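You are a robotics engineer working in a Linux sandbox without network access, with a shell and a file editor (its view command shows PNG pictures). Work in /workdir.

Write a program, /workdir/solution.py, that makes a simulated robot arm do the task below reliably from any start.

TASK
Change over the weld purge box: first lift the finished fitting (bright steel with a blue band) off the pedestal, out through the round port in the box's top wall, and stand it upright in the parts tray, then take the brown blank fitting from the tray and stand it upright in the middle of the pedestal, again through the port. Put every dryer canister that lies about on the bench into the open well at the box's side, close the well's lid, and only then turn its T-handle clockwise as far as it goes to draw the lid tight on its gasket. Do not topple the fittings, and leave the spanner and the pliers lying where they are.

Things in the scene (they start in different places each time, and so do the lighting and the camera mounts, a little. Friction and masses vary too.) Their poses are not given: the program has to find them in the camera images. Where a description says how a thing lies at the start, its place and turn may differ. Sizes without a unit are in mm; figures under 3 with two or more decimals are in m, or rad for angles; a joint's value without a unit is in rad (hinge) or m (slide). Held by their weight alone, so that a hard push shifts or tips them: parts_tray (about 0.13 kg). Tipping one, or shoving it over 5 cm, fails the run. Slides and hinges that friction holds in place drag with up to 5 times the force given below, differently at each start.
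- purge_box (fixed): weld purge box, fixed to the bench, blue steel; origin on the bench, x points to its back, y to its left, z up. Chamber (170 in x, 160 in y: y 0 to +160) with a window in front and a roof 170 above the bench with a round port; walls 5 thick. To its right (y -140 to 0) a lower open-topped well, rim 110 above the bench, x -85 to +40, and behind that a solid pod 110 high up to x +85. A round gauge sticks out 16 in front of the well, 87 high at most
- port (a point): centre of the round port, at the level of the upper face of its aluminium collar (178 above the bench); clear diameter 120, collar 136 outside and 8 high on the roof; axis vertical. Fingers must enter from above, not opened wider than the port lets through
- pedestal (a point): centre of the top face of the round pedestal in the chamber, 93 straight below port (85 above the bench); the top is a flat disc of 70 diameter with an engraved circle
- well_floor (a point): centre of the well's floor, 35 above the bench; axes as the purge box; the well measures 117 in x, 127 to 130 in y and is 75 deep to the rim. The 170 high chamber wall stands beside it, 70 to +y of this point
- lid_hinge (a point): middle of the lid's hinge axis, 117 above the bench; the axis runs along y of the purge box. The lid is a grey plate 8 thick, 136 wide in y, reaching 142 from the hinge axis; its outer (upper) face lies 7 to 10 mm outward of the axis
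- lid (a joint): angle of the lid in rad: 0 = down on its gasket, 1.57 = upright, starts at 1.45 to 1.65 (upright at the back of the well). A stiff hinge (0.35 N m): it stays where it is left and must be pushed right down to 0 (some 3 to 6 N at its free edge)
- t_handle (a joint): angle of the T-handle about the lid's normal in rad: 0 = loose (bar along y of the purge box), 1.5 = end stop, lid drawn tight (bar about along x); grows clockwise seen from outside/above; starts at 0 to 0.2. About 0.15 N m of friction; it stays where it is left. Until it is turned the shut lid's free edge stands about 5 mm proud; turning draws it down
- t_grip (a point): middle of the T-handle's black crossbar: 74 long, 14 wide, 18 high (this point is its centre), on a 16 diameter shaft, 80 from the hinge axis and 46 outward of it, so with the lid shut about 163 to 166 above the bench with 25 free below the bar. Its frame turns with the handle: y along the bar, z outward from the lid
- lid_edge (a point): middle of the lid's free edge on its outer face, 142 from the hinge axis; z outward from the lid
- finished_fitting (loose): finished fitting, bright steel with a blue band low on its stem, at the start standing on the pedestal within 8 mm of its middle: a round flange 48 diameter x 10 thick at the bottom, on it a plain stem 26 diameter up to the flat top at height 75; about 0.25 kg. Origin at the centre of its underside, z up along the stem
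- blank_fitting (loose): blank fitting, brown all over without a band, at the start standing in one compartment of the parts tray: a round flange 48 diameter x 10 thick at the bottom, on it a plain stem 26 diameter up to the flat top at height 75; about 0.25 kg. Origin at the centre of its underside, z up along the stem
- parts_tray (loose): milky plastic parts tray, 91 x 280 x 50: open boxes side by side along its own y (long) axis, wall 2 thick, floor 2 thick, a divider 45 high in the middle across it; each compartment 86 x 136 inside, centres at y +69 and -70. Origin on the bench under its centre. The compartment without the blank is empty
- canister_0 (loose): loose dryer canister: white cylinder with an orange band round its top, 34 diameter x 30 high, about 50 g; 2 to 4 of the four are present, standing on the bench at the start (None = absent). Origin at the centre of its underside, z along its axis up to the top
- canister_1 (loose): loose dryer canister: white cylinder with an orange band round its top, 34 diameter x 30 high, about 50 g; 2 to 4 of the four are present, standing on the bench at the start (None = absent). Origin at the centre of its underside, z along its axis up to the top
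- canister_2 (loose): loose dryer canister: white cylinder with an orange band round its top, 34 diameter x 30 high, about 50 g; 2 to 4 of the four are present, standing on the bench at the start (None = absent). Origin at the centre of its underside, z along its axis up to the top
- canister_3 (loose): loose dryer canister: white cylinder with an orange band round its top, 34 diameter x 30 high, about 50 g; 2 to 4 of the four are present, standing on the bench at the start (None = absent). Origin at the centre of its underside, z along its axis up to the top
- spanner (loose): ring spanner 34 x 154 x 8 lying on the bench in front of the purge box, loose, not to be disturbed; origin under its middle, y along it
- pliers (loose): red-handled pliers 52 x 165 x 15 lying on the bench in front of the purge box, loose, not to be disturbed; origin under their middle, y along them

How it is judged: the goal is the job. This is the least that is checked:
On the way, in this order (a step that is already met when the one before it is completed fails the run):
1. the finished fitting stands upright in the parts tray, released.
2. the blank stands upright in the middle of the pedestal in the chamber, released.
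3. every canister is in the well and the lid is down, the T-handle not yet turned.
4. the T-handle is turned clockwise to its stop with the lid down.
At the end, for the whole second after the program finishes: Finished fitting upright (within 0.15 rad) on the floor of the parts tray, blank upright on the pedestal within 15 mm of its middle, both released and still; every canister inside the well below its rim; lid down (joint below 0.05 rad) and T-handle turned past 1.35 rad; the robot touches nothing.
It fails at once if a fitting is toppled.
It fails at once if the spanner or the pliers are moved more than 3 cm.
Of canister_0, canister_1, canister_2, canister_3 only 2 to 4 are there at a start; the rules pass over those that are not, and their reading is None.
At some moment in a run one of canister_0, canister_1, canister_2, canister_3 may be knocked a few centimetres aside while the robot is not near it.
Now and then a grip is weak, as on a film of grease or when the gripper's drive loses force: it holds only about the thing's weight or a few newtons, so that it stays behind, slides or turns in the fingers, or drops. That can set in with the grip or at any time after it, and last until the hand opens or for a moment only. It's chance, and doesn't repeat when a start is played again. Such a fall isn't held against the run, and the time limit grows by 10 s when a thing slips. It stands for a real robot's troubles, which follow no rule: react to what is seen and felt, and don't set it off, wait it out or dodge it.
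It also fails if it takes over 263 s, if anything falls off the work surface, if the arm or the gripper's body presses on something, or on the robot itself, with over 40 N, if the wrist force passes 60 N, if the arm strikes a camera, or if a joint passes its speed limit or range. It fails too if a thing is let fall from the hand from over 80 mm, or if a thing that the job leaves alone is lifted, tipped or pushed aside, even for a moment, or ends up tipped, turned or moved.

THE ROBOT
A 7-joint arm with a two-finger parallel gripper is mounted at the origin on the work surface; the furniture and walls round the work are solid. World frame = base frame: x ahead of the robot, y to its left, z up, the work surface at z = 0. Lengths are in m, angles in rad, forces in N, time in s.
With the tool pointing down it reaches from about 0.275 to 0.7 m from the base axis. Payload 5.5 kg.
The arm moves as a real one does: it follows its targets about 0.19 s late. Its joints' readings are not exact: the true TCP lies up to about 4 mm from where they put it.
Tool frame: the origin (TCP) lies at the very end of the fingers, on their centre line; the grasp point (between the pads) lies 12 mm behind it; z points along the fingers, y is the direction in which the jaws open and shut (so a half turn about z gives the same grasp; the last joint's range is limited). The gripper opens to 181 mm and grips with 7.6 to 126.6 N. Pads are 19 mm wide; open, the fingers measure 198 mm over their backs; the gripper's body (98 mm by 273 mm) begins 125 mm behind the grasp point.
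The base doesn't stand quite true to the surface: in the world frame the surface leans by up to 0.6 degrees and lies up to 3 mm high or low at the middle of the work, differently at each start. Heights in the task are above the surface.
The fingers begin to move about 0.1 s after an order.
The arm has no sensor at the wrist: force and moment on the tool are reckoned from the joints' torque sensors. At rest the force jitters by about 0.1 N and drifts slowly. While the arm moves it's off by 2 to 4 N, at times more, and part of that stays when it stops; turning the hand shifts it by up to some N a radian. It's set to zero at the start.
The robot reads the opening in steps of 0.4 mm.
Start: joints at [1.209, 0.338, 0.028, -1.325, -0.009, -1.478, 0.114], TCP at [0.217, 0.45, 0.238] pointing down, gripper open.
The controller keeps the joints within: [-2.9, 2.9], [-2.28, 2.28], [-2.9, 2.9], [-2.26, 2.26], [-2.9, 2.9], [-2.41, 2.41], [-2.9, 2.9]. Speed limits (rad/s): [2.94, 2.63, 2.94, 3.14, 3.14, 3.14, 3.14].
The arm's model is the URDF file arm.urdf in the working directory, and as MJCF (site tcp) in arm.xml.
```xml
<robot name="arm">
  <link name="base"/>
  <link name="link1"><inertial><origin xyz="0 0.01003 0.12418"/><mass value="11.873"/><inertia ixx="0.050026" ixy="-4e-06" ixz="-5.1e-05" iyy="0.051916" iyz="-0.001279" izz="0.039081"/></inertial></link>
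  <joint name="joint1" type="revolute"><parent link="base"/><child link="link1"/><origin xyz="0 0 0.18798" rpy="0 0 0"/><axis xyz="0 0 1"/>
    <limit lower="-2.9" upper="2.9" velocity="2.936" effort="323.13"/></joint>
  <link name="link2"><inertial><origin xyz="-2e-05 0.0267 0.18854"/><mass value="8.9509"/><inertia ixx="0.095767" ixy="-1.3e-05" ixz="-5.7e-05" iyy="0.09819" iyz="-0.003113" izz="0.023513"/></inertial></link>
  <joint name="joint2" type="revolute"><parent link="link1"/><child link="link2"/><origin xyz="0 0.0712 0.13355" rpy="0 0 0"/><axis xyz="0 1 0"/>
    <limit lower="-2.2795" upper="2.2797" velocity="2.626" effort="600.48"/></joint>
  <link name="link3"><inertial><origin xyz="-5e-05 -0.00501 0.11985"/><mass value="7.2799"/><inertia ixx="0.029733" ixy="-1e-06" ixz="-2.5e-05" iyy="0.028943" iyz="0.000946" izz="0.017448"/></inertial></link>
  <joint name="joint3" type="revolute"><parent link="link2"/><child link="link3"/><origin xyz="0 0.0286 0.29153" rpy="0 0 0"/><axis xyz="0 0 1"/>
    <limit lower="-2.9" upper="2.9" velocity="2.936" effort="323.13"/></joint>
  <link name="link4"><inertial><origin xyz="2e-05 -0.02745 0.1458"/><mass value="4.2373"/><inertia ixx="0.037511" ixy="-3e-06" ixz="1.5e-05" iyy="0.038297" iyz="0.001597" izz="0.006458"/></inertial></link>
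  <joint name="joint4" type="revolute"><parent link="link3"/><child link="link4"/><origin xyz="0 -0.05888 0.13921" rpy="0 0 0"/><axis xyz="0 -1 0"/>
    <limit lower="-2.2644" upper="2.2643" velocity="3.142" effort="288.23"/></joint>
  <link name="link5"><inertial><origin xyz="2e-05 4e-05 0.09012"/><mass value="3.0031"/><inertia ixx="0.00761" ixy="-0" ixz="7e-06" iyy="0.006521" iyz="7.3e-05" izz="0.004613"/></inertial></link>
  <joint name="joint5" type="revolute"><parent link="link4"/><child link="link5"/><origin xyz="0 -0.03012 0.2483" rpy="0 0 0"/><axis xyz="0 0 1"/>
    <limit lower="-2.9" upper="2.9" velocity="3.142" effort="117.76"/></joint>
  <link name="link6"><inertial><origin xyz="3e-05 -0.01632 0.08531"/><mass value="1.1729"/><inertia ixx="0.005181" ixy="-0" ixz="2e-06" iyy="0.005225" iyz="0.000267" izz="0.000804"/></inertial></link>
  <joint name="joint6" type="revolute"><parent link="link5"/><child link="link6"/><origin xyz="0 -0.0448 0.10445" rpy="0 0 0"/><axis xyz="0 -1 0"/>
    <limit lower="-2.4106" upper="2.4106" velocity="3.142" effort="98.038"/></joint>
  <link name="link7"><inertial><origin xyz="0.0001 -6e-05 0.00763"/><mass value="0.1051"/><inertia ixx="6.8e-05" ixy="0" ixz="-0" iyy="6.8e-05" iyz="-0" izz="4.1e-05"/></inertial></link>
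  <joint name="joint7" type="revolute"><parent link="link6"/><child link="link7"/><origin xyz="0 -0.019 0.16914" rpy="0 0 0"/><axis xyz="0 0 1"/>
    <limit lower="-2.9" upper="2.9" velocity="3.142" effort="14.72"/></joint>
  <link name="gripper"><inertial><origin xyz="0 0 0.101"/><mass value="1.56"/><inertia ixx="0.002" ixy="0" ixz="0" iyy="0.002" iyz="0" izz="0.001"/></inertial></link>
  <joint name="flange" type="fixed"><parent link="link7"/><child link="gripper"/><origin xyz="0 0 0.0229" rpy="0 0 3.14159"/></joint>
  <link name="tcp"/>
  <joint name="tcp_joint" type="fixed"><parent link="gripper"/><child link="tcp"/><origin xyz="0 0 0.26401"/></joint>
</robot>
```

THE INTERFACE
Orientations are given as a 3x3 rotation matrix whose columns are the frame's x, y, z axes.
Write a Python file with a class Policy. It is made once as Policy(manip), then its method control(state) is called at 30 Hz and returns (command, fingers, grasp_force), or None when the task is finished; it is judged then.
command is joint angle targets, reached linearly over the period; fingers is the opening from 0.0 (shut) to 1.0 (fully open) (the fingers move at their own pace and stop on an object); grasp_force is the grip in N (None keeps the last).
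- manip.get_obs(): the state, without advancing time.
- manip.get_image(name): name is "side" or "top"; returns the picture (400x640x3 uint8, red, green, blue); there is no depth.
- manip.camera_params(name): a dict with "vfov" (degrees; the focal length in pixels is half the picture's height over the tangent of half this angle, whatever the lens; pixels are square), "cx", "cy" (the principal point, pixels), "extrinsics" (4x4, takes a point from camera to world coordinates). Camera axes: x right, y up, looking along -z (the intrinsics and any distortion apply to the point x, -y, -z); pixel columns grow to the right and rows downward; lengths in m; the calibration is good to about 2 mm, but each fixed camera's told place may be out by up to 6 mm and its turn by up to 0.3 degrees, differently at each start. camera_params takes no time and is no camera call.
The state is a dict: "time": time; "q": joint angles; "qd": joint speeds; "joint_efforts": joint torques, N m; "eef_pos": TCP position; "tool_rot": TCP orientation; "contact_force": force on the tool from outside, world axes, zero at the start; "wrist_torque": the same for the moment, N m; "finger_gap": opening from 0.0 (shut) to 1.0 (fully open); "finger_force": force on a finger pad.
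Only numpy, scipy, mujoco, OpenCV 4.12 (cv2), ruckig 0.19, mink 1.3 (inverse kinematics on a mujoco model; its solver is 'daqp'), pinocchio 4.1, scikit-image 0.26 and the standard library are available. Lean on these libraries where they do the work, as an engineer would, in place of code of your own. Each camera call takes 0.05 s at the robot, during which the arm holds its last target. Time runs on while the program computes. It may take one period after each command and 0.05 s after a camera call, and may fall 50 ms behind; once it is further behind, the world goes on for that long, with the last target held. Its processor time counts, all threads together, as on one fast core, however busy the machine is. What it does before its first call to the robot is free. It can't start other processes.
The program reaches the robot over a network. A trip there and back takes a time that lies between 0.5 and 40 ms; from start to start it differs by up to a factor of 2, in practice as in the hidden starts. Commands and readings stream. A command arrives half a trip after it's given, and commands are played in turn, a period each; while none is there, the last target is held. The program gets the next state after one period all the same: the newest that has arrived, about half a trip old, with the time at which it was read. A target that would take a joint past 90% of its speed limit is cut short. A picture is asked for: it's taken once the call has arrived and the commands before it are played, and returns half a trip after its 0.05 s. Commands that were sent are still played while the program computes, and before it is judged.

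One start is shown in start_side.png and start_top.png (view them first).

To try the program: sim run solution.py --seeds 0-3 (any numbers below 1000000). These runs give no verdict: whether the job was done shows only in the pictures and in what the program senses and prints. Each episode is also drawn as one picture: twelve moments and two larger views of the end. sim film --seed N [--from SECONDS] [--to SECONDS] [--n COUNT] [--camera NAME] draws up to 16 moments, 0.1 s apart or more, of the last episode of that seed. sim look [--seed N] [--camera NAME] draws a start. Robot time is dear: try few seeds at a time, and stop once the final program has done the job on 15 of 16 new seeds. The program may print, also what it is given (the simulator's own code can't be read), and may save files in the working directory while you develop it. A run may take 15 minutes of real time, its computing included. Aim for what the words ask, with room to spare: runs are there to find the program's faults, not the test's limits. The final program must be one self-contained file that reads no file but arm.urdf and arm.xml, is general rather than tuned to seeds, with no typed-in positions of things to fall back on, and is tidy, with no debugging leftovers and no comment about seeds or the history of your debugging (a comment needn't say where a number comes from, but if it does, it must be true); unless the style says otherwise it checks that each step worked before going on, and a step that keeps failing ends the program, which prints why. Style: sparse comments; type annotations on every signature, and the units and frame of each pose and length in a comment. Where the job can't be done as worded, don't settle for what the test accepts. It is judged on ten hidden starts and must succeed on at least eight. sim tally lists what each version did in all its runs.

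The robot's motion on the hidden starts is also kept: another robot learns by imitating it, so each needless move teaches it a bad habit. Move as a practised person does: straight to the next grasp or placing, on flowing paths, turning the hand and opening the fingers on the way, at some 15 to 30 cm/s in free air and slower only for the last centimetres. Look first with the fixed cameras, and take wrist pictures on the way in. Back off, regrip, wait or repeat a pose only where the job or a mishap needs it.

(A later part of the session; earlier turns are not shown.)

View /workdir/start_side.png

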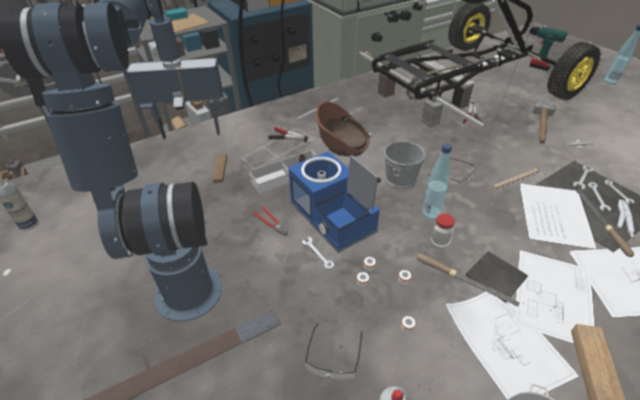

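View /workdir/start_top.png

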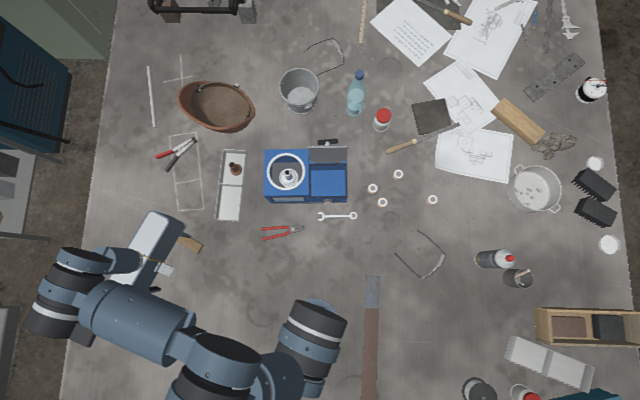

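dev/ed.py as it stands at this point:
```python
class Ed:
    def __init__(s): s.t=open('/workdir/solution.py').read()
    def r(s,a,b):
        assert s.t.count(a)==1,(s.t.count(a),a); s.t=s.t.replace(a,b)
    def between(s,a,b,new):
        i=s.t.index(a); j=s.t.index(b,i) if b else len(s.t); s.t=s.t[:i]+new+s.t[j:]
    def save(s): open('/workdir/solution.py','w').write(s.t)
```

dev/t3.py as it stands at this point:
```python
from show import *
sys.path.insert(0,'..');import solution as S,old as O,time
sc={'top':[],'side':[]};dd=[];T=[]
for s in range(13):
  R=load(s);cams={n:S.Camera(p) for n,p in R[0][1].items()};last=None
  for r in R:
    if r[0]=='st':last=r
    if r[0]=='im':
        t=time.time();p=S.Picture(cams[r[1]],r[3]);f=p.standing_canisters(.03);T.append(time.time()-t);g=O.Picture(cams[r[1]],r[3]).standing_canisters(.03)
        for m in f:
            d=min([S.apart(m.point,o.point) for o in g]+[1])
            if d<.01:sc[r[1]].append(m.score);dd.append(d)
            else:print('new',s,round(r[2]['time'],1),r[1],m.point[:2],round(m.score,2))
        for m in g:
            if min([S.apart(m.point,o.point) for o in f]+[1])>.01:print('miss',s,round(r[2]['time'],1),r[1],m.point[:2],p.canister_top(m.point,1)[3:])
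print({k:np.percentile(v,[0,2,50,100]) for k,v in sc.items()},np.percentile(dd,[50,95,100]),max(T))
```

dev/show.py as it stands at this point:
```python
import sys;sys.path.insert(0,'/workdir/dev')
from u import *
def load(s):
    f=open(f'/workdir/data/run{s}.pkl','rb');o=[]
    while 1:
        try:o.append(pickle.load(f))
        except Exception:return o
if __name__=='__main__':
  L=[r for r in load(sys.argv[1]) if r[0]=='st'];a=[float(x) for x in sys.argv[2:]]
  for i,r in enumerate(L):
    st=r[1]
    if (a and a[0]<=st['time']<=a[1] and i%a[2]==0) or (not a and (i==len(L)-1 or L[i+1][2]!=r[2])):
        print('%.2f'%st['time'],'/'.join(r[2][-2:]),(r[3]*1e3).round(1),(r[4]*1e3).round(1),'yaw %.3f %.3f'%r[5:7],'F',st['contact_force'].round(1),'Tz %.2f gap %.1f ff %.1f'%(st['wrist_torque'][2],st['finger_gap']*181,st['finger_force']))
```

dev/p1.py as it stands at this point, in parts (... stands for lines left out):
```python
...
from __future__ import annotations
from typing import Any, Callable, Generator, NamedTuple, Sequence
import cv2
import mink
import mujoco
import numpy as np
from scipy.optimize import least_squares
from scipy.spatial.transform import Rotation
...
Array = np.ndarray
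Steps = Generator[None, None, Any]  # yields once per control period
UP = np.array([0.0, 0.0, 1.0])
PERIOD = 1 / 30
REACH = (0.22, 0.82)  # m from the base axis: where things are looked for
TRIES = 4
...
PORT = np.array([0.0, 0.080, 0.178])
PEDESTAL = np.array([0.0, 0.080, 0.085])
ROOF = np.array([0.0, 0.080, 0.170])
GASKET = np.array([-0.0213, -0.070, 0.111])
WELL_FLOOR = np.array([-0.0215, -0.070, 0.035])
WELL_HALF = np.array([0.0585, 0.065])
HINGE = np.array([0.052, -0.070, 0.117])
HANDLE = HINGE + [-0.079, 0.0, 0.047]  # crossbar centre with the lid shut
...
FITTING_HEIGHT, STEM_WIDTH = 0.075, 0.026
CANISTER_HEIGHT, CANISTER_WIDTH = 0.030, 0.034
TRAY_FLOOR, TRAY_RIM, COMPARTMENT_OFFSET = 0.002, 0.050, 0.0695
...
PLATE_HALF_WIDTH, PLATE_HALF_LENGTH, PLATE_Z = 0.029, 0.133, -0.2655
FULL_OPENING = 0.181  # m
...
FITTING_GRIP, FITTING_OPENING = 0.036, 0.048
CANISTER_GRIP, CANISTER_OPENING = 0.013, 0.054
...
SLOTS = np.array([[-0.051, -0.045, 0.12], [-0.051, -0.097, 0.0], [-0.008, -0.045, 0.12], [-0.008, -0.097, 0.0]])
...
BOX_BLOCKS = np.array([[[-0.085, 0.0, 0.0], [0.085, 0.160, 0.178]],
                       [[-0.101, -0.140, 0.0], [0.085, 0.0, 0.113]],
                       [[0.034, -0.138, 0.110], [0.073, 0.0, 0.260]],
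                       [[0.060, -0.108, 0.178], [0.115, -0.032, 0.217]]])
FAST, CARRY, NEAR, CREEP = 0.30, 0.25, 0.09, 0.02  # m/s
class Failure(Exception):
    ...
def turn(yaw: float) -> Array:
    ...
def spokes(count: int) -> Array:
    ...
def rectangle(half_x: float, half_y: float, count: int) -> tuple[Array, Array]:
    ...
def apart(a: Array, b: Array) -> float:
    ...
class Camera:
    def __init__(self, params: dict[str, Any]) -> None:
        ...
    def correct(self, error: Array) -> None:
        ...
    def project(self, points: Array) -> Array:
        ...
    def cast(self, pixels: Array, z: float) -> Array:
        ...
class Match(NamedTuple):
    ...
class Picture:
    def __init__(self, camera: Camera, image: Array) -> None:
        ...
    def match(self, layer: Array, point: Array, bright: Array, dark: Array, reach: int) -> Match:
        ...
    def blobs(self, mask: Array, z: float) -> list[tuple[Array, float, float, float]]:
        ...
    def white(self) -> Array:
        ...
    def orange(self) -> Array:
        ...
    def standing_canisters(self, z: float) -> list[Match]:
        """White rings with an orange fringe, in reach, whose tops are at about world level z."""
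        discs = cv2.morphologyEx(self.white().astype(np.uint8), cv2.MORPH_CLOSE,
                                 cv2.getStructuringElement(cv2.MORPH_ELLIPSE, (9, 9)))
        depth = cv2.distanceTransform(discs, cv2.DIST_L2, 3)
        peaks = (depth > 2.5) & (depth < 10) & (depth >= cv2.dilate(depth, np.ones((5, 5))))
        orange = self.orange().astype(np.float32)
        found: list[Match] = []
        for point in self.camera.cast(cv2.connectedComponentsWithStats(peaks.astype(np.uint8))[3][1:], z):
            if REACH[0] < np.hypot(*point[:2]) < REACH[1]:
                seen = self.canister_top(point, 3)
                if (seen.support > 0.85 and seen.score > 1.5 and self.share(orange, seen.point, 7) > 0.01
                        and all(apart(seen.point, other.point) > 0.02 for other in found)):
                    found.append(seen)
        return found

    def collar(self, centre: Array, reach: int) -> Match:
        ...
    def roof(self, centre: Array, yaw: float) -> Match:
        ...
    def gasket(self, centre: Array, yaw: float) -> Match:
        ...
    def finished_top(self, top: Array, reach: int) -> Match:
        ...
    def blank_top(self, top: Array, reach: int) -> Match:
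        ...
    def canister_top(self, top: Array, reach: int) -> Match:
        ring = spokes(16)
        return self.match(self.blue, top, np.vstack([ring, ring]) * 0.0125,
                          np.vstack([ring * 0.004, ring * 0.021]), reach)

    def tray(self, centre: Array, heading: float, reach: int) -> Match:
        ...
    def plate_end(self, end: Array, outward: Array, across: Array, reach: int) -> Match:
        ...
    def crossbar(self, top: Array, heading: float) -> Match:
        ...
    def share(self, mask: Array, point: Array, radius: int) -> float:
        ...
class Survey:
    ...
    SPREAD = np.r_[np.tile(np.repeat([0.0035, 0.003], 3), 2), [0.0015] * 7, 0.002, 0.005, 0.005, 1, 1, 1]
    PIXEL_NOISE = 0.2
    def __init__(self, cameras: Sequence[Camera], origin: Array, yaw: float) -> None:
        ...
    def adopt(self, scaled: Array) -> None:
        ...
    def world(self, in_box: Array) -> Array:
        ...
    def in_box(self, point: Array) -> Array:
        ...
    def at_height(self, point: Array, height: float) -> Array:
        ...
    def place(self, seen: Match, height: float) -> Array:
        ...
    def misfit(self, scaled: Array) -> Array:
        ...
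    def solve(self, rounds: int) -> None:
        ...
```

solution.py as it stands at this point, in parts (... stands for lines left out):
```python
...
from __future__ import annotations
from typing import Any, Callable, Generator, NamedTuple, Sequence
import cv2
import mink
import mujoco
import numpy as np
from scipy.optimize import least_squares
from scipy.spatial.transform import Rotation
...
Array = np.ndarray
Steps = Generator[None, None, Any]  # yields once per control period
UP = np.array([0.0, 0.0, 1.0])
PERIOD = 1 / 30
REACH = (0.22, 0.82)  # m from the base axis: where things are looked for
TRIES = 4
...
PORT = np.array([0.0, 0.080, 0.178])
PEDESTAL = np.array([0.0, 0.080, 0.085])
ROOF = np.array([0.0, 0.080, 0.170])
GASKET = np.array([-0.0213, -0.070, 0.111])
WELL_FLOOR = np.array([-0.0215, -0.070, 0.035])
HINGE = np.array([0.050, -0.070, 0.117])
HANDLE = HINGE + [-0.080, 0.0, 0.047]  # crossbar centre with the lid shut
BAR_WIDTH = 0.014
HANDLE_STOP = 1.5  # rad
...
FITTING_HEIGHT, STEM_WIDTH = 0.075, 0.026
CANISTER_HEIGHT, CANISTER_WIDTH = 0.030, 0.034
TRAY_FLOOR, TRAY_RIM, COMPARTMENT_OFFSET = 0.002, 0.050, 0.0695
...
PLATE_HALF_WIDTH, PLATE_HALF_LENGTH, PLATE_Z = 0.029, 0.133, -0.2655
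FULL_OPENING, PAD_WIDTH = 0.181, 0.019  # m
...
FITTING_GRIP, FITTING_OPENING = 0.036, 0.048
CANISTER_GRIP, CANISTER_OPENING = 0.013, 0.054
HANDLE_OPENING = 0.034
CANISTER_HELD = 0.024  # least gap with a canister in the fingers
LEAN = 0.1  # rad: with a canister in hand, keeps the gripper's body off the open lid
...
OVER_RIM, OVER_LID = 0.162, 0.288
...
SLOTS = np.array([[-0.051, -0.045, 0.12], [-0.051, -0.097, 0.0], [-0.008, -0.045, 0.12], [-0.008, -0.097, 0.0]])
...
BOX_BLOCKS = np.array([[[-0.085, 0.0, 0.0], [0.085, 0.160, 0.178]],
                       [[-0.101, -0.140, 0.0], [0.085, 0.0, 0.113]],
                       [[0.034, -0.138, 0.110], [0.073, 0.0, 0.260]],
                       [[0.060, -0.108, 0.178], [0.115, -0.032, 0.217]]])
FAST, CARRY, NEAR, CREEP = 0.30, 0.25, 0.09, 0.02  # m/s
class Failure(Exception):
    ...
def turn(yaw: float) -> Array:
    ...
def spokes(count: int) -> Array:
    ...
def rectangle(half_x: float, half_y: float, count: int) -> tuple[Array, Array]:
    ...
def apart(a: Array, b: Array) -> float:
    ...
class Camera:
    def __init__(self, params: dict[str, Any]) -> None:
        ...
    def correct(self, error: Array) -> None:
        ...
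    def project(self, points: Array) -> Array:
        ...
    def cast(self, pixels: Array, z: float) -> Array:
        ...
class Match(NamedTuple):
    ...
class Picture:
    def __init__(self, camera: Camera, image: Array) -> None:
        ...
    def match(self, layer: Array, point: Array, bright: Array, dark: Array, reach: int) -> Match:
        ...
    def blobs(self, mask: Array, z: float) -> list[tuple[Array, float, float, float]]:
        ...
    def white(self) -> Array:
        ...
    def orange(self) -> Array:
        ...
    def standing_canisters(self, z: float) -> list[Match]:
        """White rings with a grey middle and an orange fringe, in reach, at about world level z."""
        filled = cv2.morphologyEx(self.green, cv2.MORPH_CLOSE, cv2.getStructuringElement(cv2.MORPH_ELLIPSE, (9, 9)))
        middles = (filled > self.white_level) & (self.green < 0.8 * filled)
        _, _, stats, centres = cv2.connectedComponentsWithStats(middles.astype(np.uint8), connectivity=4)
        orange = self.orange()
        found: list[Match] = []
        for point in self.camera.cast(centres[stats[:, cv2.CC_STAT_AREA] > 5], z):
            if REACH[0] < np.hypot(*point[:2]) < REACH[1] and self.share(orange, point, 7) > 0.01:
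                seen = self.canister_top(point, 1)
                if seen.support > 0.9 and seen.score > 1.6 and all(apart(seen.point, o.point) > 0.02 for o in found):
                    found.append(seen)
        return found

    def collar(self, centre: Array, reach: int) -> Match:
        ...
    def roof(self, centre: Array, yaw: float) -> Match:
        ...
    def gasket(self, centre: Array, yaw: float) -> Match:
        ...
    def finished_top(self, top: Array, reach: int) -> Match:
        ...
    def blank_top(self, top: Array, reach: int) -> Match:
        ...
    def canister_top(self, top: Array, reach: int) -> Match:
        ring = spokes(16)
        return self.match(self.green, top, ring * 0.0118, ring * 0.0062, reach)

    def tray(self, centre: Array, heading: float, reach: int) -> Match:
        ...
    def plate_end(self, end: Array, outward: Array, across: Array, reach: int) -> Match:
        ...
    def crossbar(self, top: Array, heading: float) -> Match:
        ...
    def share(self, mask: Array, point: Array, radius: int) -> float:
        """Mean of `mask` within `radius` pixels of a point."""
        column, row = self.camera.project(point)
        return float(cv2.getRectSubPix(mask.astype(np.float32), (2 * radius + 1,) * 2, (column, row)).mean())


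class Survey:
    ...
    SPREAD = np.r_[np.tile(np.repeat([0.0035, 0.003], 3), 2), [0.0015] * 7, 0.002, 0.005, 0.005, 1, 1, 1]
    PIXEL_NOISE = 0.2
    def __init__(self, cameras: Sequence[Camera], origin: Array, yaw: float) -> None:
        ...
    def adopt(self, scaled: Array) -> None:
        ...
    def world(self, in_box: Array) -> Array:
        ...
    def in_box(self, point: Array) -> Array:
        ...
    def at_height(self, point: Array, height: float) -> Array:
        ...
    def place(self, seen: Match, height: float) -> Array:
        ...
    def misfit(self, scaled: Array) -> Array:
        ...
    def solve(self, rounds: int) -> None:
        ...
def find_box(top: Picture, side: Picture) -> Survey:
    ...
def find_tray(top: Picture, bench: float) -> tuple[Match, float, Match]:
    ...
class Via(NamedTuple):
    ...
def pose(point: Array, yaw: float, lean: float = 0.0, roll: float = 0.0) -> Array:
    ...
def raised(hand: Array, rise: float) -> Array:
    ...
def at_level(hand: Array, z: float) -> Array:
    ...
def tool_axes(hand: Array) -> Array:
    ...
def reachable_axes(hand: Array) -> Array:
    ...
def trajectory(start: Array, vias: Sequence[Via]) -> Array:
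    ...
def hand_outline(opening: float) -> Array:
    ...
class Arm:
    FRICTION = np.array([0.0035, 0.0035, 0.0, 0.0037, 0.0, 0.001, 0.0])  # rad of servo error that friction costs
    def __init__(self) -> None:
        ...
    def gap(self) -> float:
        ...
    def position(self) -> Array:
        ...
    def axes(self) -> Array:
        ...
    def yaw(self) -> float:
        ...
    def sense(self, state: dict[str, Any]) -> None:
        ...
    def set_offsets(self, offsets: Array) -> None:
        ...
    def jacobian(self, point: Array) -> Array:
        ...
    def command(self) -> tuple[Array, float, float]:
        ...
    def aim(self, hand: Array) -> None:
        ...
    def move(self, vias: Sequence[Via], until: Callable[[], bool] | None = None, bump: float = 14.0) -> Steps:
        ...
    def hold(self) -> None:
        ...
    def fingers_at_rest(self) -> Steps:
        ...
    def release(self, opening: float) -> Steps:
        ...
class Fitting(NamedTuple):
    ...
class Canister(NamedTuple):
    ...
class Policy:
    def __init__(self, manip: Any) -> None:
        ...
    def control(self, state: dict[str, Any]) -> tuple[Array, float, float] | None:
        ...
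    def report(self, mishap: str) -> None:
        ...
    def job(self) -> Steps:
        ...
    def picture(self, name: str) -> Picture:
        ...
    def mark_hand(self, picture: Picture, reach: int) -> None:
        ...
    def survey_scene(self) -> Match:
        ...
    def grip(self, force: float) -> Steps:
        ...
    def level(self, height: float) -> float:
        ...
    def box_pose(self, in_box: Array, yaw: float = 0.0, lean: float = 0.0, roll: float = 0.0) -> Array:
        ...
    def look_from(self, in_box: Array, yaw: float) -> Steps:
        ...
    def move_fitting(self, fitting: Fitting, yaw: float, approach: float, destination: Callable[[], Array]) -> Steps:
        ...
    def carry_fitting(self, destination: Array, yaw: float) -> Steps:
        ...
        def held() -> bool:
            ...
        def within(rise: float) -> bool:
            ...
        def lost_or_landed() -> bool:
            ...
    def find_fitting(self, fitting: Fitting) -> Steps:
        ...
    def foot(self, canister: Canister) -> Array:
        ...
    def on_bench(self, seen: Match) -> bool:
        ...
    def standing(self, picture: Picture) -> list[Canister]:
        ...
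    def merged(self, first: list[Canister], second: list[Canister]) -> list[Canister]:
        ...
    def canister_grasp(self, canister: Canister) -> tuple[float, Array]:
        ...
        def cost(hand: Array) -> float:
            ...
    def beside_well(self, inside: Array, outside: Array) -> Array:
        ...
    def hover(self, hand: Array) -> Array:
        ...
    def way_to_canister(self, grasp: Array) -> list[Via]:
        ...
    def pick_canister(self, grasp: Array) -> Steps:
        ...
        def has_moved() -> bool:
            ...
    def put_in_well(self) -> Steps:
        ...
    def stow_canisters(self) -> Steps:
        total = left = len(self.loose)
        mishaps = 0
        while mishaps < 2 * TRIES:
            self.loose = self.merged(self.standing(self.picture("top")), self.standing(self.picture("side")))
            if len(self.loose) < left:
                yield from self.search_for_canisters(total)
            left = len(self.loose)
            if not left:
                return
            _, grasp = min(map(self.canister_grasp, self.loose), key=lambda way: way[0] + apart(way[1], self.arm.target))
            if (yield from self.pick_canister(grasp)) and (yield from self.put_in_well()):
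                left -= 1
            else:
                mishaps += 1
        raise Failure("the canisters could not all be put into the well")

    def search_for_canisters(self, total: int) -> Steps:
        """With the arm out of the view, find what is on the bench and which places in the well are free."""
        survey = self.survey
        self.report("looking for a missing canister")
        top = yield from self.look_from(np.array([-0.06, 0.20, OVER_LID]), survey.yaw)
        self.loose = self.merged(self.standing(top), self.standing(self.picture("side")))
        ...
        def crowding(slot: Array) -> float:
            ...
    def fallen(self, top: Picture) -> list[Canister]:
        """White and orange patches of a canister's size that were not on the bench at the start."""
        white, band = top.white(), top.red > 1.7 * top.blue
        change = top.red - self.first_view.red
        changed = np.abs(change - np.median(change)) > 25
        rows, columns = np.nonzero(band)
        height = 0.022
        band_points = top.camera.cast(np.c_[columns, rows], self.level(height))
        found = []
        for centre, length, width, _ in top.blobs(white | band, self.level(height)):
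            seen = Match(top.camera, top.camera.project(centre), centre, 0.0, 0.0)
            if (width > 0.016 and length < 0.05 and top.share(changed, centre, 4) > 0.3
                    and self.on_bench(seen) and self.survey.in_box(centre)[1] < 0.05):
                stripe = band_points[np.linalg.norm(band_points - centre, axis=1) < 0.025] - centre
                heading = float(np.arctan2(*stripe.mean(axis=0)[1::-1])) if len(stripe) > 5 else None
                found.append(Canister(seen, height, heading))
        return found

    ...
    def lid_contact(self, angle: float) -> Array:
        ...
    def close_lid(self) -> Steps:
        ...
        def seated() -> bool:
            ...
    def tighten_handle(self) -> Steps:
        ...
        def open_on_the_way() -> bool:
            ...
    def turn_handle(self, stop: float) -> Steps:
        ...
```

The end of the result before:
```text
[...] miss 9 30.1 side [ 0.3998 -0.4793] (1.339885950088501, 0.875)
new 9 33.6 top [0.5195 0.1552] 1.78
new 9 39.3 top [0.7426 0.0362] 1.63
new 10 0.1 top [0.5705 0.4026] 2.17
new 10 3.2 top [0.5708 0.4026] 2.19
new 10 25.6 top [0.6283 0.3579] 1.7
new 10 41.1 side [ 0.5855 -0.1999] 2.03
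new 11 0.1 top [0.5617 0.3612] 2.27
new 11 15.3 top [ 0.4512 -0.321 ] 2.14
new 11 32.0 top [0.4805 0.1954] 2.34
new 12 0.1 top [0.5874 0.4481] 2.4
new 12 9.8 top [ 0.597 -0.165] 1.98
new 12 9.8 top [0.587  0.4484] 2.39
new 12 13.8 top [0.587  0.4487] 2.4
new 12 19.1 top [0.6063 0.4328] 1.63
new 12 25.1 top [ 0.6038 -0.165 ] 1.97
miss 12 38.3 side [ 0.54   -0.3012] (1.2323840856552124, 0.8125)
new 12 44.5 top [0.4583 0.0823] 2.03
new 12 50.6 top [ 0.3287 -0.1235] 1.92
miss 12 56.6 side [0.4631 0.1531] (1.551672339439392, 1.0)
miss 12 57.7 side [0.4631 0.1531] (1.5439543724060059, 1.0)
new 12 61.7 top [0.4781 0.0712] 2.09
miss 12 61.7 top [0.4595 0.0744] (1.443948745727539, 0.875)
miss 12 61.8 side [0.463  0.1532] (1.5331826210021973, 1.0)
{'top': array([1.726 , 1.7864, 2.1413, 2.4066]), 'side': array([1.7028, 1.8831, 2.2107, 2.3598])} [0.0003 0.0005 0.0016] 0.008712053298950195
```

```bash
cd /workdir/dev; python3 - <<'E'
from ed import Ed
e=Ed()
e.r('''        return self.match(self.green, top, ring * 0.0118, ring * 0.0062, reach)''','''        return self.match(self.blue, top, np.vstack([ring, ring]) * 0.0125,
                          np.vstack([ring * 0.004, ring * 0.021]), reach)''')
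e.r("seen.score > 1.6 and all(apart(seen.point, o.point)","seen.score > 1.9 and all(apart(seen.point, o.point)")
e.r("self.canister_top(point, 1)","self.canister_top(point, 2)")
e.between("        filled = cv2","        orange = self.orange()",'''        square = np.ones((3, 3))
        dip = cv2.blur(cv2.dilate(self.green, square), (7, 7)) - cv2.blur(self.green, (3, 3))
        enclosed = cv2.morphologyEx(self.white().astype(np.uint8), cv2.MORPH_CLOSE, np.ones((7, 7)))
        rows, columns = np.nonzero((dip > 25) & (dip >= cv2.dilate(dip, square)) & (cv2.erode(enclosed, square) > 0))
''')
e.r("centres[stats[:, cv2.CC_STAT_AREA] > 5]","np.c_[columns, rows]")
e.r("orange = self.orange()\n","orange = self.orange().astype(np.float32)\n")
e.r("mask.astype(np.float32), (2","np.asarray(mask, np.float32), (2")
e.save()
E
python3 t3.py | tail -40; python3 - <<'E'
from show import *
sys.path.insert(0,'..');import solution as S
# well-area estimate on saved lookouts
for s in(2,10,11,12):
  R=load(s);cams=[S.Camera(p) for p in R[0][1].values()]
  for r in R:
    if r[0]=='st':last=r
    if r[0]=='im' and r[1]=='top' and r[2]['time']>1 and 'search_for_canisters' in last[2] and 'look_from' in last[2]:
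        sv=S.Survey(cams,np.zeros(3),0);sv.adopt(last[8]/sv.SPREAD);top=S.Picture(cams[0],r[3]);cov=top.blue<1.3*top.red
        grid=np.mgrid[-0.044:0.054:0.002,-0.058:0.059:0.002,.03:1].reshape(3,-1).T;c,w=np.rint(top.camera.project(sv.world(S.WELL_FLOOR+grid))).astype(int).T
        print(s,cov[w,c].sum()*4e-6/(np.pi/4*.034**2))
E
```

```bash
cd /workdir; sed -n '1,62p' solution.py; echo ...; sed -n '/^class Fitting/,$p' solution.py; awk 'length>120{print FILENAME": "FNR}' solution.py
```

```text
new 10 41.1 side [ 0.5855 -0.1998] 2.24
{'top': array([1.9158, 1.9913, 2.4353, 2.5613]), 'side': array([1.9386, 2.0724, 2.4552, 2.6268])} [0.     0.0002 0.0004] 0.008327007293701172
10 0.0
10 1.1498806961103025
11 0.0
12 1.3789757006993282
```

```text
"""Weld purge box changeover.

Lengths are in m, angles in rad, forces in N and times in s. Points and poses are in the world (robot
base) frame unless a comment names another; a "height" is measured from the bench. Pixels are
(column, row). A hand pose is [x, y, z, yaw, lean, roll] of the TCP; with all angles 0 it points down.
"""
from __future__ import annotations

from typing import Any, Callable, Generator, NamedTuple, Sequence

import cv2
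import mink
import mujoco
import numpy as np
from scipy.optimize import least_squares
from scipy.spatial.transform import Rotation

cv2.setNumThreads(1)
Array = np.ndarray
Steps = Generator[None, None, Any]  # yields once per control period
UP = np.array([0.0, 0.0, 1.0])
PERIOD = 1 / 30
REACH = (0.22, 0.82)  # m from the base axis: where things are looked for
TRIES = 4

# Purge box: m, box frame.
PORT = np.array([0.0, 0.080, 0.178])
PEDESTAL = np.array([0.0, 0.080, 0.085])
ROOF = np.array([0.0, 0.080, 0.170])
GASKET = np.array([-0.0213, -0.070, 0.111])
WELL_FLOOR = np.array([-0.0215, -0.070, 0.035])
HINGE = np.array([0.050, -0.070, 0.117])
HANDLE = HINGE + [-0.080, 0.0, 0.047]  # crossbar centre with the lid shut
BAR_WIDTH = 0.014
HANDLE_STOP = 1.5  # rad

# Loose things: m.
FITTING_HEIGHT, STEM_WIDTH = 0.075, 0.026
CANISTER_HEIGHT, CANISTER_WIDTH = 0.030, 0.034
TRAY_FLOOR, TRAY_RIM, COMPARTMENT_OFFSET = 0.002, 0.050, 0.0695

# The bright plate on top of the gripper's body: m, tool frame.
PLATE_HALF_WIDTH, PLATE_HALF_LENGTH, PLATE_Z = 0.029, 0.133, -0.2655
FULL_OPENING, PAD_WIDTH = 0.181, 0.019  # m

# Grips: height of the TCP over the thing's underside and opening of the fingers, m.
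FITTING_GRIP, FITTING_OPENING = 0.036, 0.048
CANISTER_GRIP, CANISTER_OPENING = 0.013, 0.054
HANDLE_OPENING = 0.034
CANISTER_HELD = 0.024  # least gap with a canister in the fingers
LEAN = 0.1  # rad: with a canister in hand, keeps the gripper's body off the open lid

# Heights of the TCP when it crosses the well's rim with a canister, and the open lid: m.
OVER_RIM, OVER_LID = 0.162, 0.288

# Places in the well: x, y (m, box frame) and the roll that keeps the finger carriage off the chamber.
SLOTS = np.array([[-0.051, -0.045, 0.12], [-0.051, -0.097, 0.0], [-0.008, -0.045, 0.12], [-0.008, -0.097, 0.0]])

# What the hand must clear: lowest and highest corner (m, box frame) of chamber, well, open lid and handle.
BOX_BLOCKS = np.array([[[-0.085, 0.0, 0.0], [0.085, 0.160, 0.178]],
                       [[-0.101, -0.140, 0.0], [0.085, 0.0, 0.113]],
                       [[0.034, -0.138, 0.110], [0.073, 0.0, 0.260]],
...
class Fitting(NamedTuple):
    name: str
    fit: Callable[[Picture, Array, int], Match]
    top: Match
    floor: float  # m, height of what it stands on


class Canister(NamedTuple):
    seen: Match
    height: float  # m, of the point that was seen
    heading: float | None = None  # of its axis when it lies on its side


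class Policy:
    def __init__(self, manip: Any) -> None:
        self.arm = Arm()
        self.manip = manip
        self.cameras = {name: Camera(manip.camera_params(name)) for name in ("top", "side")}
        self.survey: Survey
        self.first_view: Picture
        self.loose: list[Canister] = []
        self.free_slots = list(SLOTS)
        self.well_speed = NEAR
        self.steps = self.job()

    def control(self, state: dict[str, Any]) -> tuple[Array, float, float] | None:
        self.arm.sense(state)
        try:
            next(self.steps)
        except StopIteration:
            print("Changeover complete.")
            return None
        except Failure as failure:
            print(f"Stopped: {failure}.")
            return None
        return self.arm.command()

    def report(self, mishap: str) -> None:
        print(f"{self.arm.state['time']:.1f} s: {mishap}")

    def job(self) -> Steps:
        finished = self.survey_scene()
        survey = self.survey
        tray, heading, blank = find_tray(self.first_view, survey.origin[2])
        along = turn(heading)[:, 0]
        to_empty = -np.sign((blank.point - tray.point) @ along) * COMPARTMENT_OFFSET * along
        yaw = heading + np.pi / 2
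        yield from self.move_fitting(Fitting("finished fitting", Picture.finished_top, finished, PEDESTAL[2]),
                                     yaw, PORT[2] + 0.045, lambda: survey.place(tray, TRAY_FLOOR) + to_empty)
        yield from self.move_fitting(Fitting("blank", Picture.blank_top, blank, TRAY_FLOOR),
                                     yaw, FITTING_HEIGHT + 0.04, lambda: survey.world(PEDESTAL))
        yield from self.stow_canisters()
        yield from self.close_lid()
        yield from self.tighten_handle()

    # Looking

    def picture(self, name: str) -> Picture:
        picture = Picture(self.cameras[name], self.manip.get_image(name))
        self.arm.sense(self.manip.get_obs())
        return picture

    def mark_hand(self, picture: Picture, reach: int) -> None:
        axes = self.arm.axes
        for sign in (1, -1):
            end = self.arm.position + axes @ [0, sign * PLATE_HALF_LENGTH, PLATE_Z]
            seen = picture.plate_end(end, sign * axes[:, 1], axes[:, 0], reach)
            if seen.support > 0.95 and seen.score > 1.6:
                jacobian = self.arm.jacobian(end)
                self.survey.hand_marks.append((seen, end - jacobian @ self.arm.offsets, jacobian))

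    def survey_scene(self) -> Match:
        """Tie both cameras to the box, the bench and the hand. Returns the finished fitting's top."""
        top, side = self.picture("top"), self.picture("side")
        self.first_view = top
        survey = self.survey = find_box(top, side)
        for seen in top.standing_canisters(CANISTER_HEIGHT):
            self.loose.append(Canister(seen, CANISTER_HEIGHT))
            second = side.canister_top(seen.point, 7)
            if second.support > 0.9 and second.score > 1.6:
                survey.pairs.append((seen, second, CANISTER_HEIGHT))
        for picture in (top, side):
            self.mark_hand(picture, 7)
        survey.solve(15)
        self.arm.set_offsets(survey.joint_offsets)
        finished = top.finished_top(survey.world(PEDESTAL + FITTING_HEIGHT * UP), 3)
        if finished.support < 0.8:
            raise Failure("no finished fitting is seen on the pedestal")
        return finished

    def grip(self, force: float) -> Steps:
        """Close the fingers, and refine the survey on the resting hand while they move."""
        self.arm.opening, self.arm.grip_force = 0.0, force
        yield
        yield
        for name in self.cameras:
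            self.mark_hand(self.picture(name), 2)
        self.survey.solve(3)
        self.arm.set_offsets(self.survey.joint_offsets)
        yield from self.arm.fingers_at_rest()

    def level(self, height: float) -> float:
        return self.survey.origin[2] + height

    def box_pose(self, in_box: Array, yaw: float = 0.0, lean: float = 0.0, roll: float = 0.0) -> Array:
        return pose(self.survey.world(in_box), self.survey.yaw + yaw, lean, roll)

    def look_from(self, in_box: Array, yaw: float) -> Steps:
        """After a mishap: take the arm out of the top camera's way and return its picture."""
        lookout = pose(self.survey.world(in_box), yaw)
        yield from self.arm.move([Via(at_level(self.arm.target, lookout[2]), CARRY, 0.02), Via(lookout, FAST)])
        return self.picture("top")

    # Fittings

    def move_fitting(self, fitting: Fitting, yaw: float, approach: float, destination: Callable[[], Array]) -> Steps:
        """Come in at height `approach`, take the fitting and stand it at its destination."""
        arm = self.arm
        for _ in range(TRIES):
            foot = self.survey.place(fitting.top, fitting.floor + FITTING_HEIGHT) - FITTING_HEIGHT * UP
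            if apart(foot, destination()) < 0.008:
                return
            grasp = pose(foot + FITTING_GRIP * UP, yaw)
            above = self.level(approach)
            arm.opening = FITTING_OPENING
            vias = [Via(raised(grasp, 0.03), 0.18), Via(grasp, NEAR)]
            if apart(arm.target, grasp) > 0.01:
                lift = [Via(at_level(arm.target, above), CARRY, 0.03)] if arm.target[2] < above - 0.01 else []
                vias = lift + [Via(at_level(grasp, above), FAST, 0.03)] + vias
            stayed_behind = False
            if (yield from arm.move(vias)) == "done":
                yield from self.grip(25.0)
                if abs(arm.gap - STEM_WIDTH) < 0.004:
                    if (yield from self.carry_fitting(destination(), yaw)):
                        yield from arm.release(FITTING_OPENING)
                        return
                    stayed_behind = np.linalg.norm(arm.position - grasp[:3]) < 0.065
            self.report(f"the {fitting.name} " + ("stayed behind" if stayed_behind else "is not in the fingers"))
            yield from arm.release(FITTING_OPENING)
            if not stayed_behind:
                fitting = yield from self.find_fitting(fitting)
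                approach = OVER_LID
        raise Failure(f"the {fitting.name} could not be moved")

    def carry_fitting(self, destination: Array, yaw: float) -> Steps:
        """Returns whether the fitting was still in the fingers when it was set down at `destination`."""
        arm = self.arm
        rest = pose(destination + FITTING_GRIP * UP, yaw)
        above = self.level(PORT[2] + FITTING_HEIGHT + 0.008)  # clears the collar even if the stem has slid down
        loads: list[float] = []

        def held() -> bool:
            return arm.gap > STEM_WIDTH - 0.005

        def within(rise: float) -> bool:
            return apart(arm.position, rest) < 0.012 and arm.position[2] < rest[2] + rise

        def lost_or_landed() -> bool:
            loads.append(arm.force[2])
            if within(0.065):
                arm.grip_force = 10.0  # the stem then slides on landing instead of jarring the arm
            return not held() or (within(0.04) and loads[-1] > np.median(loads[-10:]) + 6.0)

        yield from arm.move(
            [Via(raised(arm.target, 0.008), NEAR), Via(at_level(arm.target, above), CARRY, 0.045),
             Via(at_level(rest, above), CARRY, 0.045), Via(raised(rest, 0.03), CARRY),
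             Via(raised(rest, 0.005), NEAR), Via(raised(rest, -0.010), CREEP)], lost_or_landed)
        if held():
            arm.hold()
            if not within(0.045):
                raise Failure("a fitting is blocked on its way")
        return held()

    def find_fitting(self, fitting: Fitting) -> Steps:
        """Look for a fitting that stands near the place where the hand lost it."""
        survey = self.survey
        near = self.arm.position
        top = yield from self.look_from(np.array([-0.10, -0.28, OVER_LID]), self.arm.target[3])
        for floor in (PEDESTAL[2], TRAY_FLOOR, ROOF[2]):
            seen = fitting.fit(top, survey.at_height(near, floor + FITTING_HEIGHT), 18)
            offset = np.abs(survey.in_box(seen.point) - PEDESTAL)[:2]
            beneath = PEDESTAL[2] if np.hypot(*offset) < 0.05 else ROOF[2] if offset.max() < 0.085 else TRAY_FLOOR
            if beneath == floor and seen.support > 0.85 and seen.score > 1.6:
                return fitting._replace(top=seen, floor=floor)
        raise Failure(f"the {fitting.name} is not seen standing anywhere")

    # Canisters

    def foot(self, canister: Canister) -> Array:
        return self.survey.place(canister.seen, canister.height) - canister.height * UP

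    def on_bench(self, seen: Match) -> bool:
        at_rim = self.survey.in_box(self.survey.place(seen, GASKET[2]))
        return bool(abs(at_rim[0]) > 0.085 or not -0.14 < at_rim[1] < 0.16)

    def standing(self, picture: Picture) -> list[Canister]:
        tops = picture.standing_canisters(self.level(CANISTER_HEIGHT))
        return [Canister(seen, CANISTER_HEIGHT) for seen in tops if self.on_bench(seen)]

    def merged(self, first: list[Canister], second: list[Canister]) -> list[Canister]:
        return first + [b for b in second if all(apart(self.foot(a), self.foot(b)) > 0.02 for a in first)]

    def canister_grasp(self, canister: Canister) -> tuple[float, Array]:
        """The hand pose that clears the box and the other canisters with the least turning, after its cost."""
        survey = self.survey
        point = self.foot(canister) + CANISTER_GRIP * UP
        others = [self.foot(other) for other in self.loose if other is not canister]
        yaws = survey.yaw + np.radians(np.arange(-100, 101, 10))
        if canister.heading is not None:
            yaws = canister.heading % (np.pi / 2) + np.pi / 2 * np.arange(-2, 2)
        outline = hand_outline(CANISTER_OPENING)

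        def cost(hand: Array) -> float:
            points = point + outline @ reachable_axes(hand).T
            local = survey.in_box(points)[:, None]
            room = np.maximum(BOX_BLOCKS[:, 0] - local, local - BOX_BLOCKS[:, 1]).max(axis=2).min()
            tips = points[outline[:, 2] == 0, :2]
            for other in others:
                room = min(room, np.linalg.norm(tips - other[:2], axis=1).min() - CANISTER_WIDTH / 2)
            turning = abs(hand[3] - survey.yaw) + 0.8 * abs(hand[3] - self.arm.target[3])
            return 600 * max(0.012 - room, 0.0) + turning + 4 * hand[4]

        best = min((pose(point, yaw, lean) for yaw in yaws for lean in (LEAN, LEAN + 0.15)), key=cost)
        return cost(best), best

    def beside_well(self, inside: Array, outside: Array) -> Array:
        """The point between the well and the bench where a carried canister is clear of rim and lid."""
        front, clear = -0.025, -0.20  # m, box x and y
        a, b = self.survey.in_box(inside[:3]), self.survey.in_box(outside[:3])
        x, y, _ = a + (b - a) * min(1.0, (a[1] - clear) / max(a[1] - b[1], 1e-3))
        return self.survey.world(np.array([x, y, OVER_RIM] if x < front else [front, clear, OVER_RIM]))

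    def hover(self, hand: Array) -> Array:
        """The pose above `hand` from which the gripper's body can swing without meeting the lid."""
        near_lid = self.survey.in_box(hand[:3])[1] > -0.35
        return at_level(hand, self.level(OVER_RIM if near_lid else 0.11))

    def way_to_canister(self, grasp: Array) -> list[Via]:
        here = self.arm.target
        descent = [Via(raised(grasp, 0.03), CARRY), Via(grasp, NEAR)]
        if apart(here, grasp) < 0.02 and abs(here[3] - grasp[3]) < 0.2:
            return descent
        x, y, _ = self.survey.in_box(here[:3])
        if abs(x) < 0.12 and y > -0.02:
            before_lid = self.box_pose(np.array([-0.04, -0.03, PORT[2] + 0.035]))
            before_lid[3:] = (3 * here[3:] + grasp[3:]) / 4
            vias = [Via(at_level(here, max(before_lid[2], here[2])), CARRY, 0.03), Via(before_lid, FAST, 0.07),
                    Via(np.r_[self.beside_well(before_lid, grasp), (here[3:] + 2 * grasp[3:]) / 3], FAST, 0.05)]
        else:
            vias = [Via(self.hover(here), CARRY, 0.035)]
            if abs(x) < 0.09 and y > -0.15:
                vias += [Via(np.r_[self.beside_well(here, grasp), (2 * here[3:] + grasp[3:]) / 3], FAST, 0.05)]
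        return vias + [Via(self.hover(grasp), FAST, 0.04)] + descent

    def pick_canister(self, grasp: Array) -> Steps:
        """Returns whether it is in the fingers. A glance on the way in tells if it has been knocked aside."""
        arm = self.arm
        glanced = False

        def has_moved() -> bool:
            nonlocal glanced
            if arm.position[2] > self.level(0.12) or apart(arm.position, self.survey.world(WELL_FLOOR)) > 0.1:
                arm.opening = CANISTER_OPENING
            if glanced or np.linalg.norm(arm.target[:3] - grasp[:3]) > 0.09:
                return False
            glanced = True
            now = self.standing(self.picture("side"))
            gone = all(apart(self.foot(other), grasp) > 0.007 for other in now)
            return gone and any(all(apart(self.foot(a), self.foot(b)) > 0.007 for b in self.loose) for a in now)

        outcome = yield from arm.move(self.way_to_canister(grasp), has_moved)
        if outcome != "done":
            self.report("a canister has moved" if outcome == "until" else "blocked on the way to a canister")
            if outcome == "blocked":
                yield from arm.move([Via(raised(arm.target, 0.08), CARRY)])
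            return False
        yield from self.grip(12.0)
        if arm.gap > CANISTER_HELD:
            return True
        self.report("missed a canister")
        yield from arm.release(CANISTER_OPENING)
        yield from arm.move([Via(raised(arm.target, 0.08), CARRY)])
        return False

    def put_in_well(self) -> Steps:
        """Returns whether the canister was still held when it was let go inside the well."""
        arm = self.arm
        x, y, roll = self.free_slots[0]
        start = arm.target
        rest = self.box_pose(np.array([x, y, WELL_FLOOR[2] + CANISTER_GRIP + 0.002 + 0.025 * roll]), 0.0, LEAN, roll)
        outcome = yield from arm.move(
            [Via(self.hover(start), CARRY, 0.04),
             Via(np.r_[self.beside_well(rest, start), (start[3:] + 2 * rest[3:]) / 3], FAST, 0.05),
             Via(at_level(rest, self.level(OVER_RIM)), FAST, 0.035), Via(raised(rest, 0.04), 0.18), Via(rest, self.well_speed)],
            lambda: arm.gap < CANISTER_HELD, bump=11.0)
        held = outcome != "until"
        inside = apart(arm.position, rest) < 0.01 and arm.position[2] < rest[2] + 0.04
        if held and inside:
            self.free_slots.pop(0)
            arm.opening = arm.gap + 0.006
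            yield
            return True
        self.report("blocked on the way to the well" if held else "lost hold of a canister")
        if held:
            raise Failure("the way into the well is blocked")
        arm.opening = CANISTER_OPENING
        yield from arm.move([Via(at_level(arm.target, max(arm.target[2], self.level(0.11))), CARRY)])
        return False

    def stow_canisters(self) -> Steps:
        total = left = len(self.loose)
        mishaps = 0
        while mishaps < 2 * TRIES:
            self.loose = self.merged(self.standing(self.picture("top")), self.standing(self.picture("side")))
            if len(self.loose) < left:
                yield from self.search_for_canisters(total)
            left = len(self.loose)
            if not left:
                return
            _, grasp = min(map(self.canister_grasp, self.loose), key=lambda way: way[0] + apart(way[1], self.arm.target))
            if (yield from self.pick_canister(grasp)) and (yield from self.put_in_well()):
                left -= 1
            else:
                mishaps += 1
        raise Failure("the canisters could not all be put into the well")

    def search_for_canisters(self, total: int) -> Steps:
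        """With the arm out of the view, find what is on the bench and which places in the well are free."""
        survey = self.survey
        self.report("looking for a missing canister")
        top = yield from self.look_from(np.array([-0.06, 0.20, OVER_LID]), survey.yaw)
        self.loose = self.merged(self.standing(top), self.standing(self.picture("side")))
        self.loose = self.merged(self.loose, self.fallen(top))
        covered = top.blue < 1.3 * top.red
        grid = np.mgrid[-0.044:0.054:0.002, -0.058:0.059:0.002, CANISTER_HEIGHT:1].reshape(3, -1).T
        columns, rows = np.rint(top.camera.project(survey.world(WELL_FLOOR + grid))).astype(int).T
        in_well = covered[rows, columns].sum() * 0.002 ** 2 / (np.pi / 4 * CANISTER_WIDTH ** 2)
        if len(self.loose) < total and 1.15 * in_well + 0.6 < total - len(self.loose):  # the front wall hides some
            raise Failure("a canister is neither on the bench nor in the well")

        def crowding(slot: Array) -> float:
            """How much of the room for a canister, and for a finger on either side, is taken."""
            spots = [[slot[0], slot[1] + side, WELL_FLOOR[2] + CANISTER_HEIGHT] for side in (-0.02, 0.0, 0.02)]
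            return sum(top.share(covered, spot, 4) for spot in survey.world(np.array(spots)))

        self.free_slots.sort(key=crowding)
        if any(crowding(slot) > 0.05 for slot in self.free_slots[:len(self.loose)]):
            self.well_speed = CREEP

    def fallen(self, top: Picture) -> list[Canister]:
        """White and orange patches of a canister's size that were not on the bench at the start."""
        white, band = top.white(), top.red > 1.7 * top.blue
        change = top.red - self.first_view.red
        changed = np.abs(change - np.median(change)) > 25
        rows, columns = np.nonzero(band)
        height = 0.022
        band_points = top.camera.cast(np.c_[columns, rows], self.level(height))
        found = []
        for centre, length, width, _ in top.blobs(white | band, self.level(height)):
            seen = Match(top.camera, top.camera.project(centre), centre, 0.0, 0.0)
            if (width > 0.016 and length < 0.05 and top.share(changed, centre, 4) > 0.3
                    and self.on_bench(seen) and self.survey.in_box(centre)[1] < 0.05):
                stripe = band_points[np.linalg.norm(band_points - centre, axis=1) < 0.025] - centre
                heading = float(np.arctan2(*stripe.mean(axis=0)[1::-1])) if len(stripe) > 5 else None
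                found.append(Canister(seen, height, heading))
        return found

    # Lid and handle

    def lid_contact(self, angle: float) -> Array:
        """The hand pose whose closed fingertips bear on the lid's outer face, near its free edge."""
        radius, outward, finger = 0.124, 0.007, 0.007  # m
        c, s = np.cos(angle), np.sin(angle)
        return self.box_pose(HINGE + [outward * s - radius * c + finger, 0, radius * s + outward * c], np.pi / 2)

    def close_lid(self) -> Steps:
        arm = self.arm
        behind, shut = self.lid_contact(1.80), self.lid_contact(0.0)
        over = self.level(OVER_LID)
        arc = [Via(self.lid_contact(angle), 0.08 if angle > 1.4 else 0.16, 0.01) for angle in np.linspace(1.6, 0.06, 11)]

        def seated() -> bool:
            if arm.position[2] > self.level(0.10):
                arm.opening, arm.grip_force = 0.0, 60.0
            return arm.gap < 0.002 and (arm.position[2] < shut[2] or arm.force[2] > 30.0)

        for _ in range(2):
            start = arm.target
            yield from arm.move(
                [Via(at_level(start, max(start[2], self.level(OVER_RIM))), CARRY, 0.02),
                 Via(np.r_[start[:2], over, (start[3:] + 2 * behind[3:]) / 3], FAST, 0.03),
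                 Via(at_level(behind, over), FAST, 0.022), Via(behind, CARRY, 0.012),
                 *arc, Via(raised(shut, -0.016), CREEP)], seated, bump=35.0)
            if np.linalg.norm(arm.position - shut[:3]) < 0.015 and arm.position[2] < shut[2] + 0.005:
                return
            self.report("the lid is not down")
        raise Failure("the lid could not be shut")

    def tighten_handle(self) -> Steps:
        arm = self.arm
        grasp = self.box_pose(HANDLE - 0.004 * UP, np.pi / 2 - 0.1)
        stop = self.survey.yaw + np.pi / 2 - HANDLE_STOP
        above = grasp[2] + 0.035
        lifted = arm.position[2] + 0.003

        def open_on_the_way() -> bool:
            if arm.position[2] > lifted:
                arm.opening = HANDLE_OPENING
            return False

        outcome = yield from arm.move([Via(at_level(arm.target, above), CARRY, 0.018),
                                       Via(at_level(grasp, above), CARRY, 0.018), Via(grasp, NEAR)], open_on_the_way)
        if outcome == "blocked":
            raise Failure("the way to the T-handle is blocked")
        for _ in range(TRIES):
            tight = yield from self.turn_handle(stop)
            lag = np.arctan(np.clip(arm.gap - BAR_WIDTH, 0, 0.02) / PAD_WIDTH)  # of a bar that has prised the pads apart
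            yield from arm.release(max(HANDLE_OPENING, arm.gap + 0.012))
            if tight:
                yield from arm.move([Via(raised(arm.target, 0.06), CARRY)])
                return
            self.report("the T-handle did not reach its stop")
            yield from arm.move([Via(pose(arm.target[:3], np.clip(arm.yaw + lag, stop, grasp[3])), 0.18)])
        raise Failure("the T-handle could not be turned to its stop")

    def turn_handle(self, stop: float) -> Steps:
        """Grip the bar and turn it, giving way to side loads. Returns whether it went solid near yaw `stop`."""
        arm = self.arm
        unloaded = arm.force
        yield from self.grip(90.0)
        arm.hold()
        yaws = trajectory(arm.target, [Via(pose(arm.target[:3], min(stop + 0.05, arm.target[3])), 0.22),
                                       Via(pose(arm.target[:3], stop - 0.22), 0.055)])[:, 3]
        tight = False
        free_torque = arm.state["wrist_torque"][2]
        for yaw in np.r_[yaws, [yaws[-1]] * 10]:
            if abs(arm.gap - BAR_WIDTH) > 0.004:
                break
            torque = arm.state["wrist_torque"][2]
            if arm.yaw > stop + 0.1:
                free_torque = torque  # the reading drifts as the hand turns
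            tight = arm.yaw < stop + 0.03 and torque > free_torque + 0.6
            if tight:
                break
            load = arm.force - unloaded
            arm.aim(pose(arm.target[:3] + 0.0003 * PERIOD * (load - np.clip(load, -3, 3)), yaw))
            yield
        arm.aim(pose(arm.target[:3], min(arm.yaw, arm.target[3] + 0.05)))
        return tight
solution.py: 825
solution.py: 851
solution.py: 911
solution.py: 948
```

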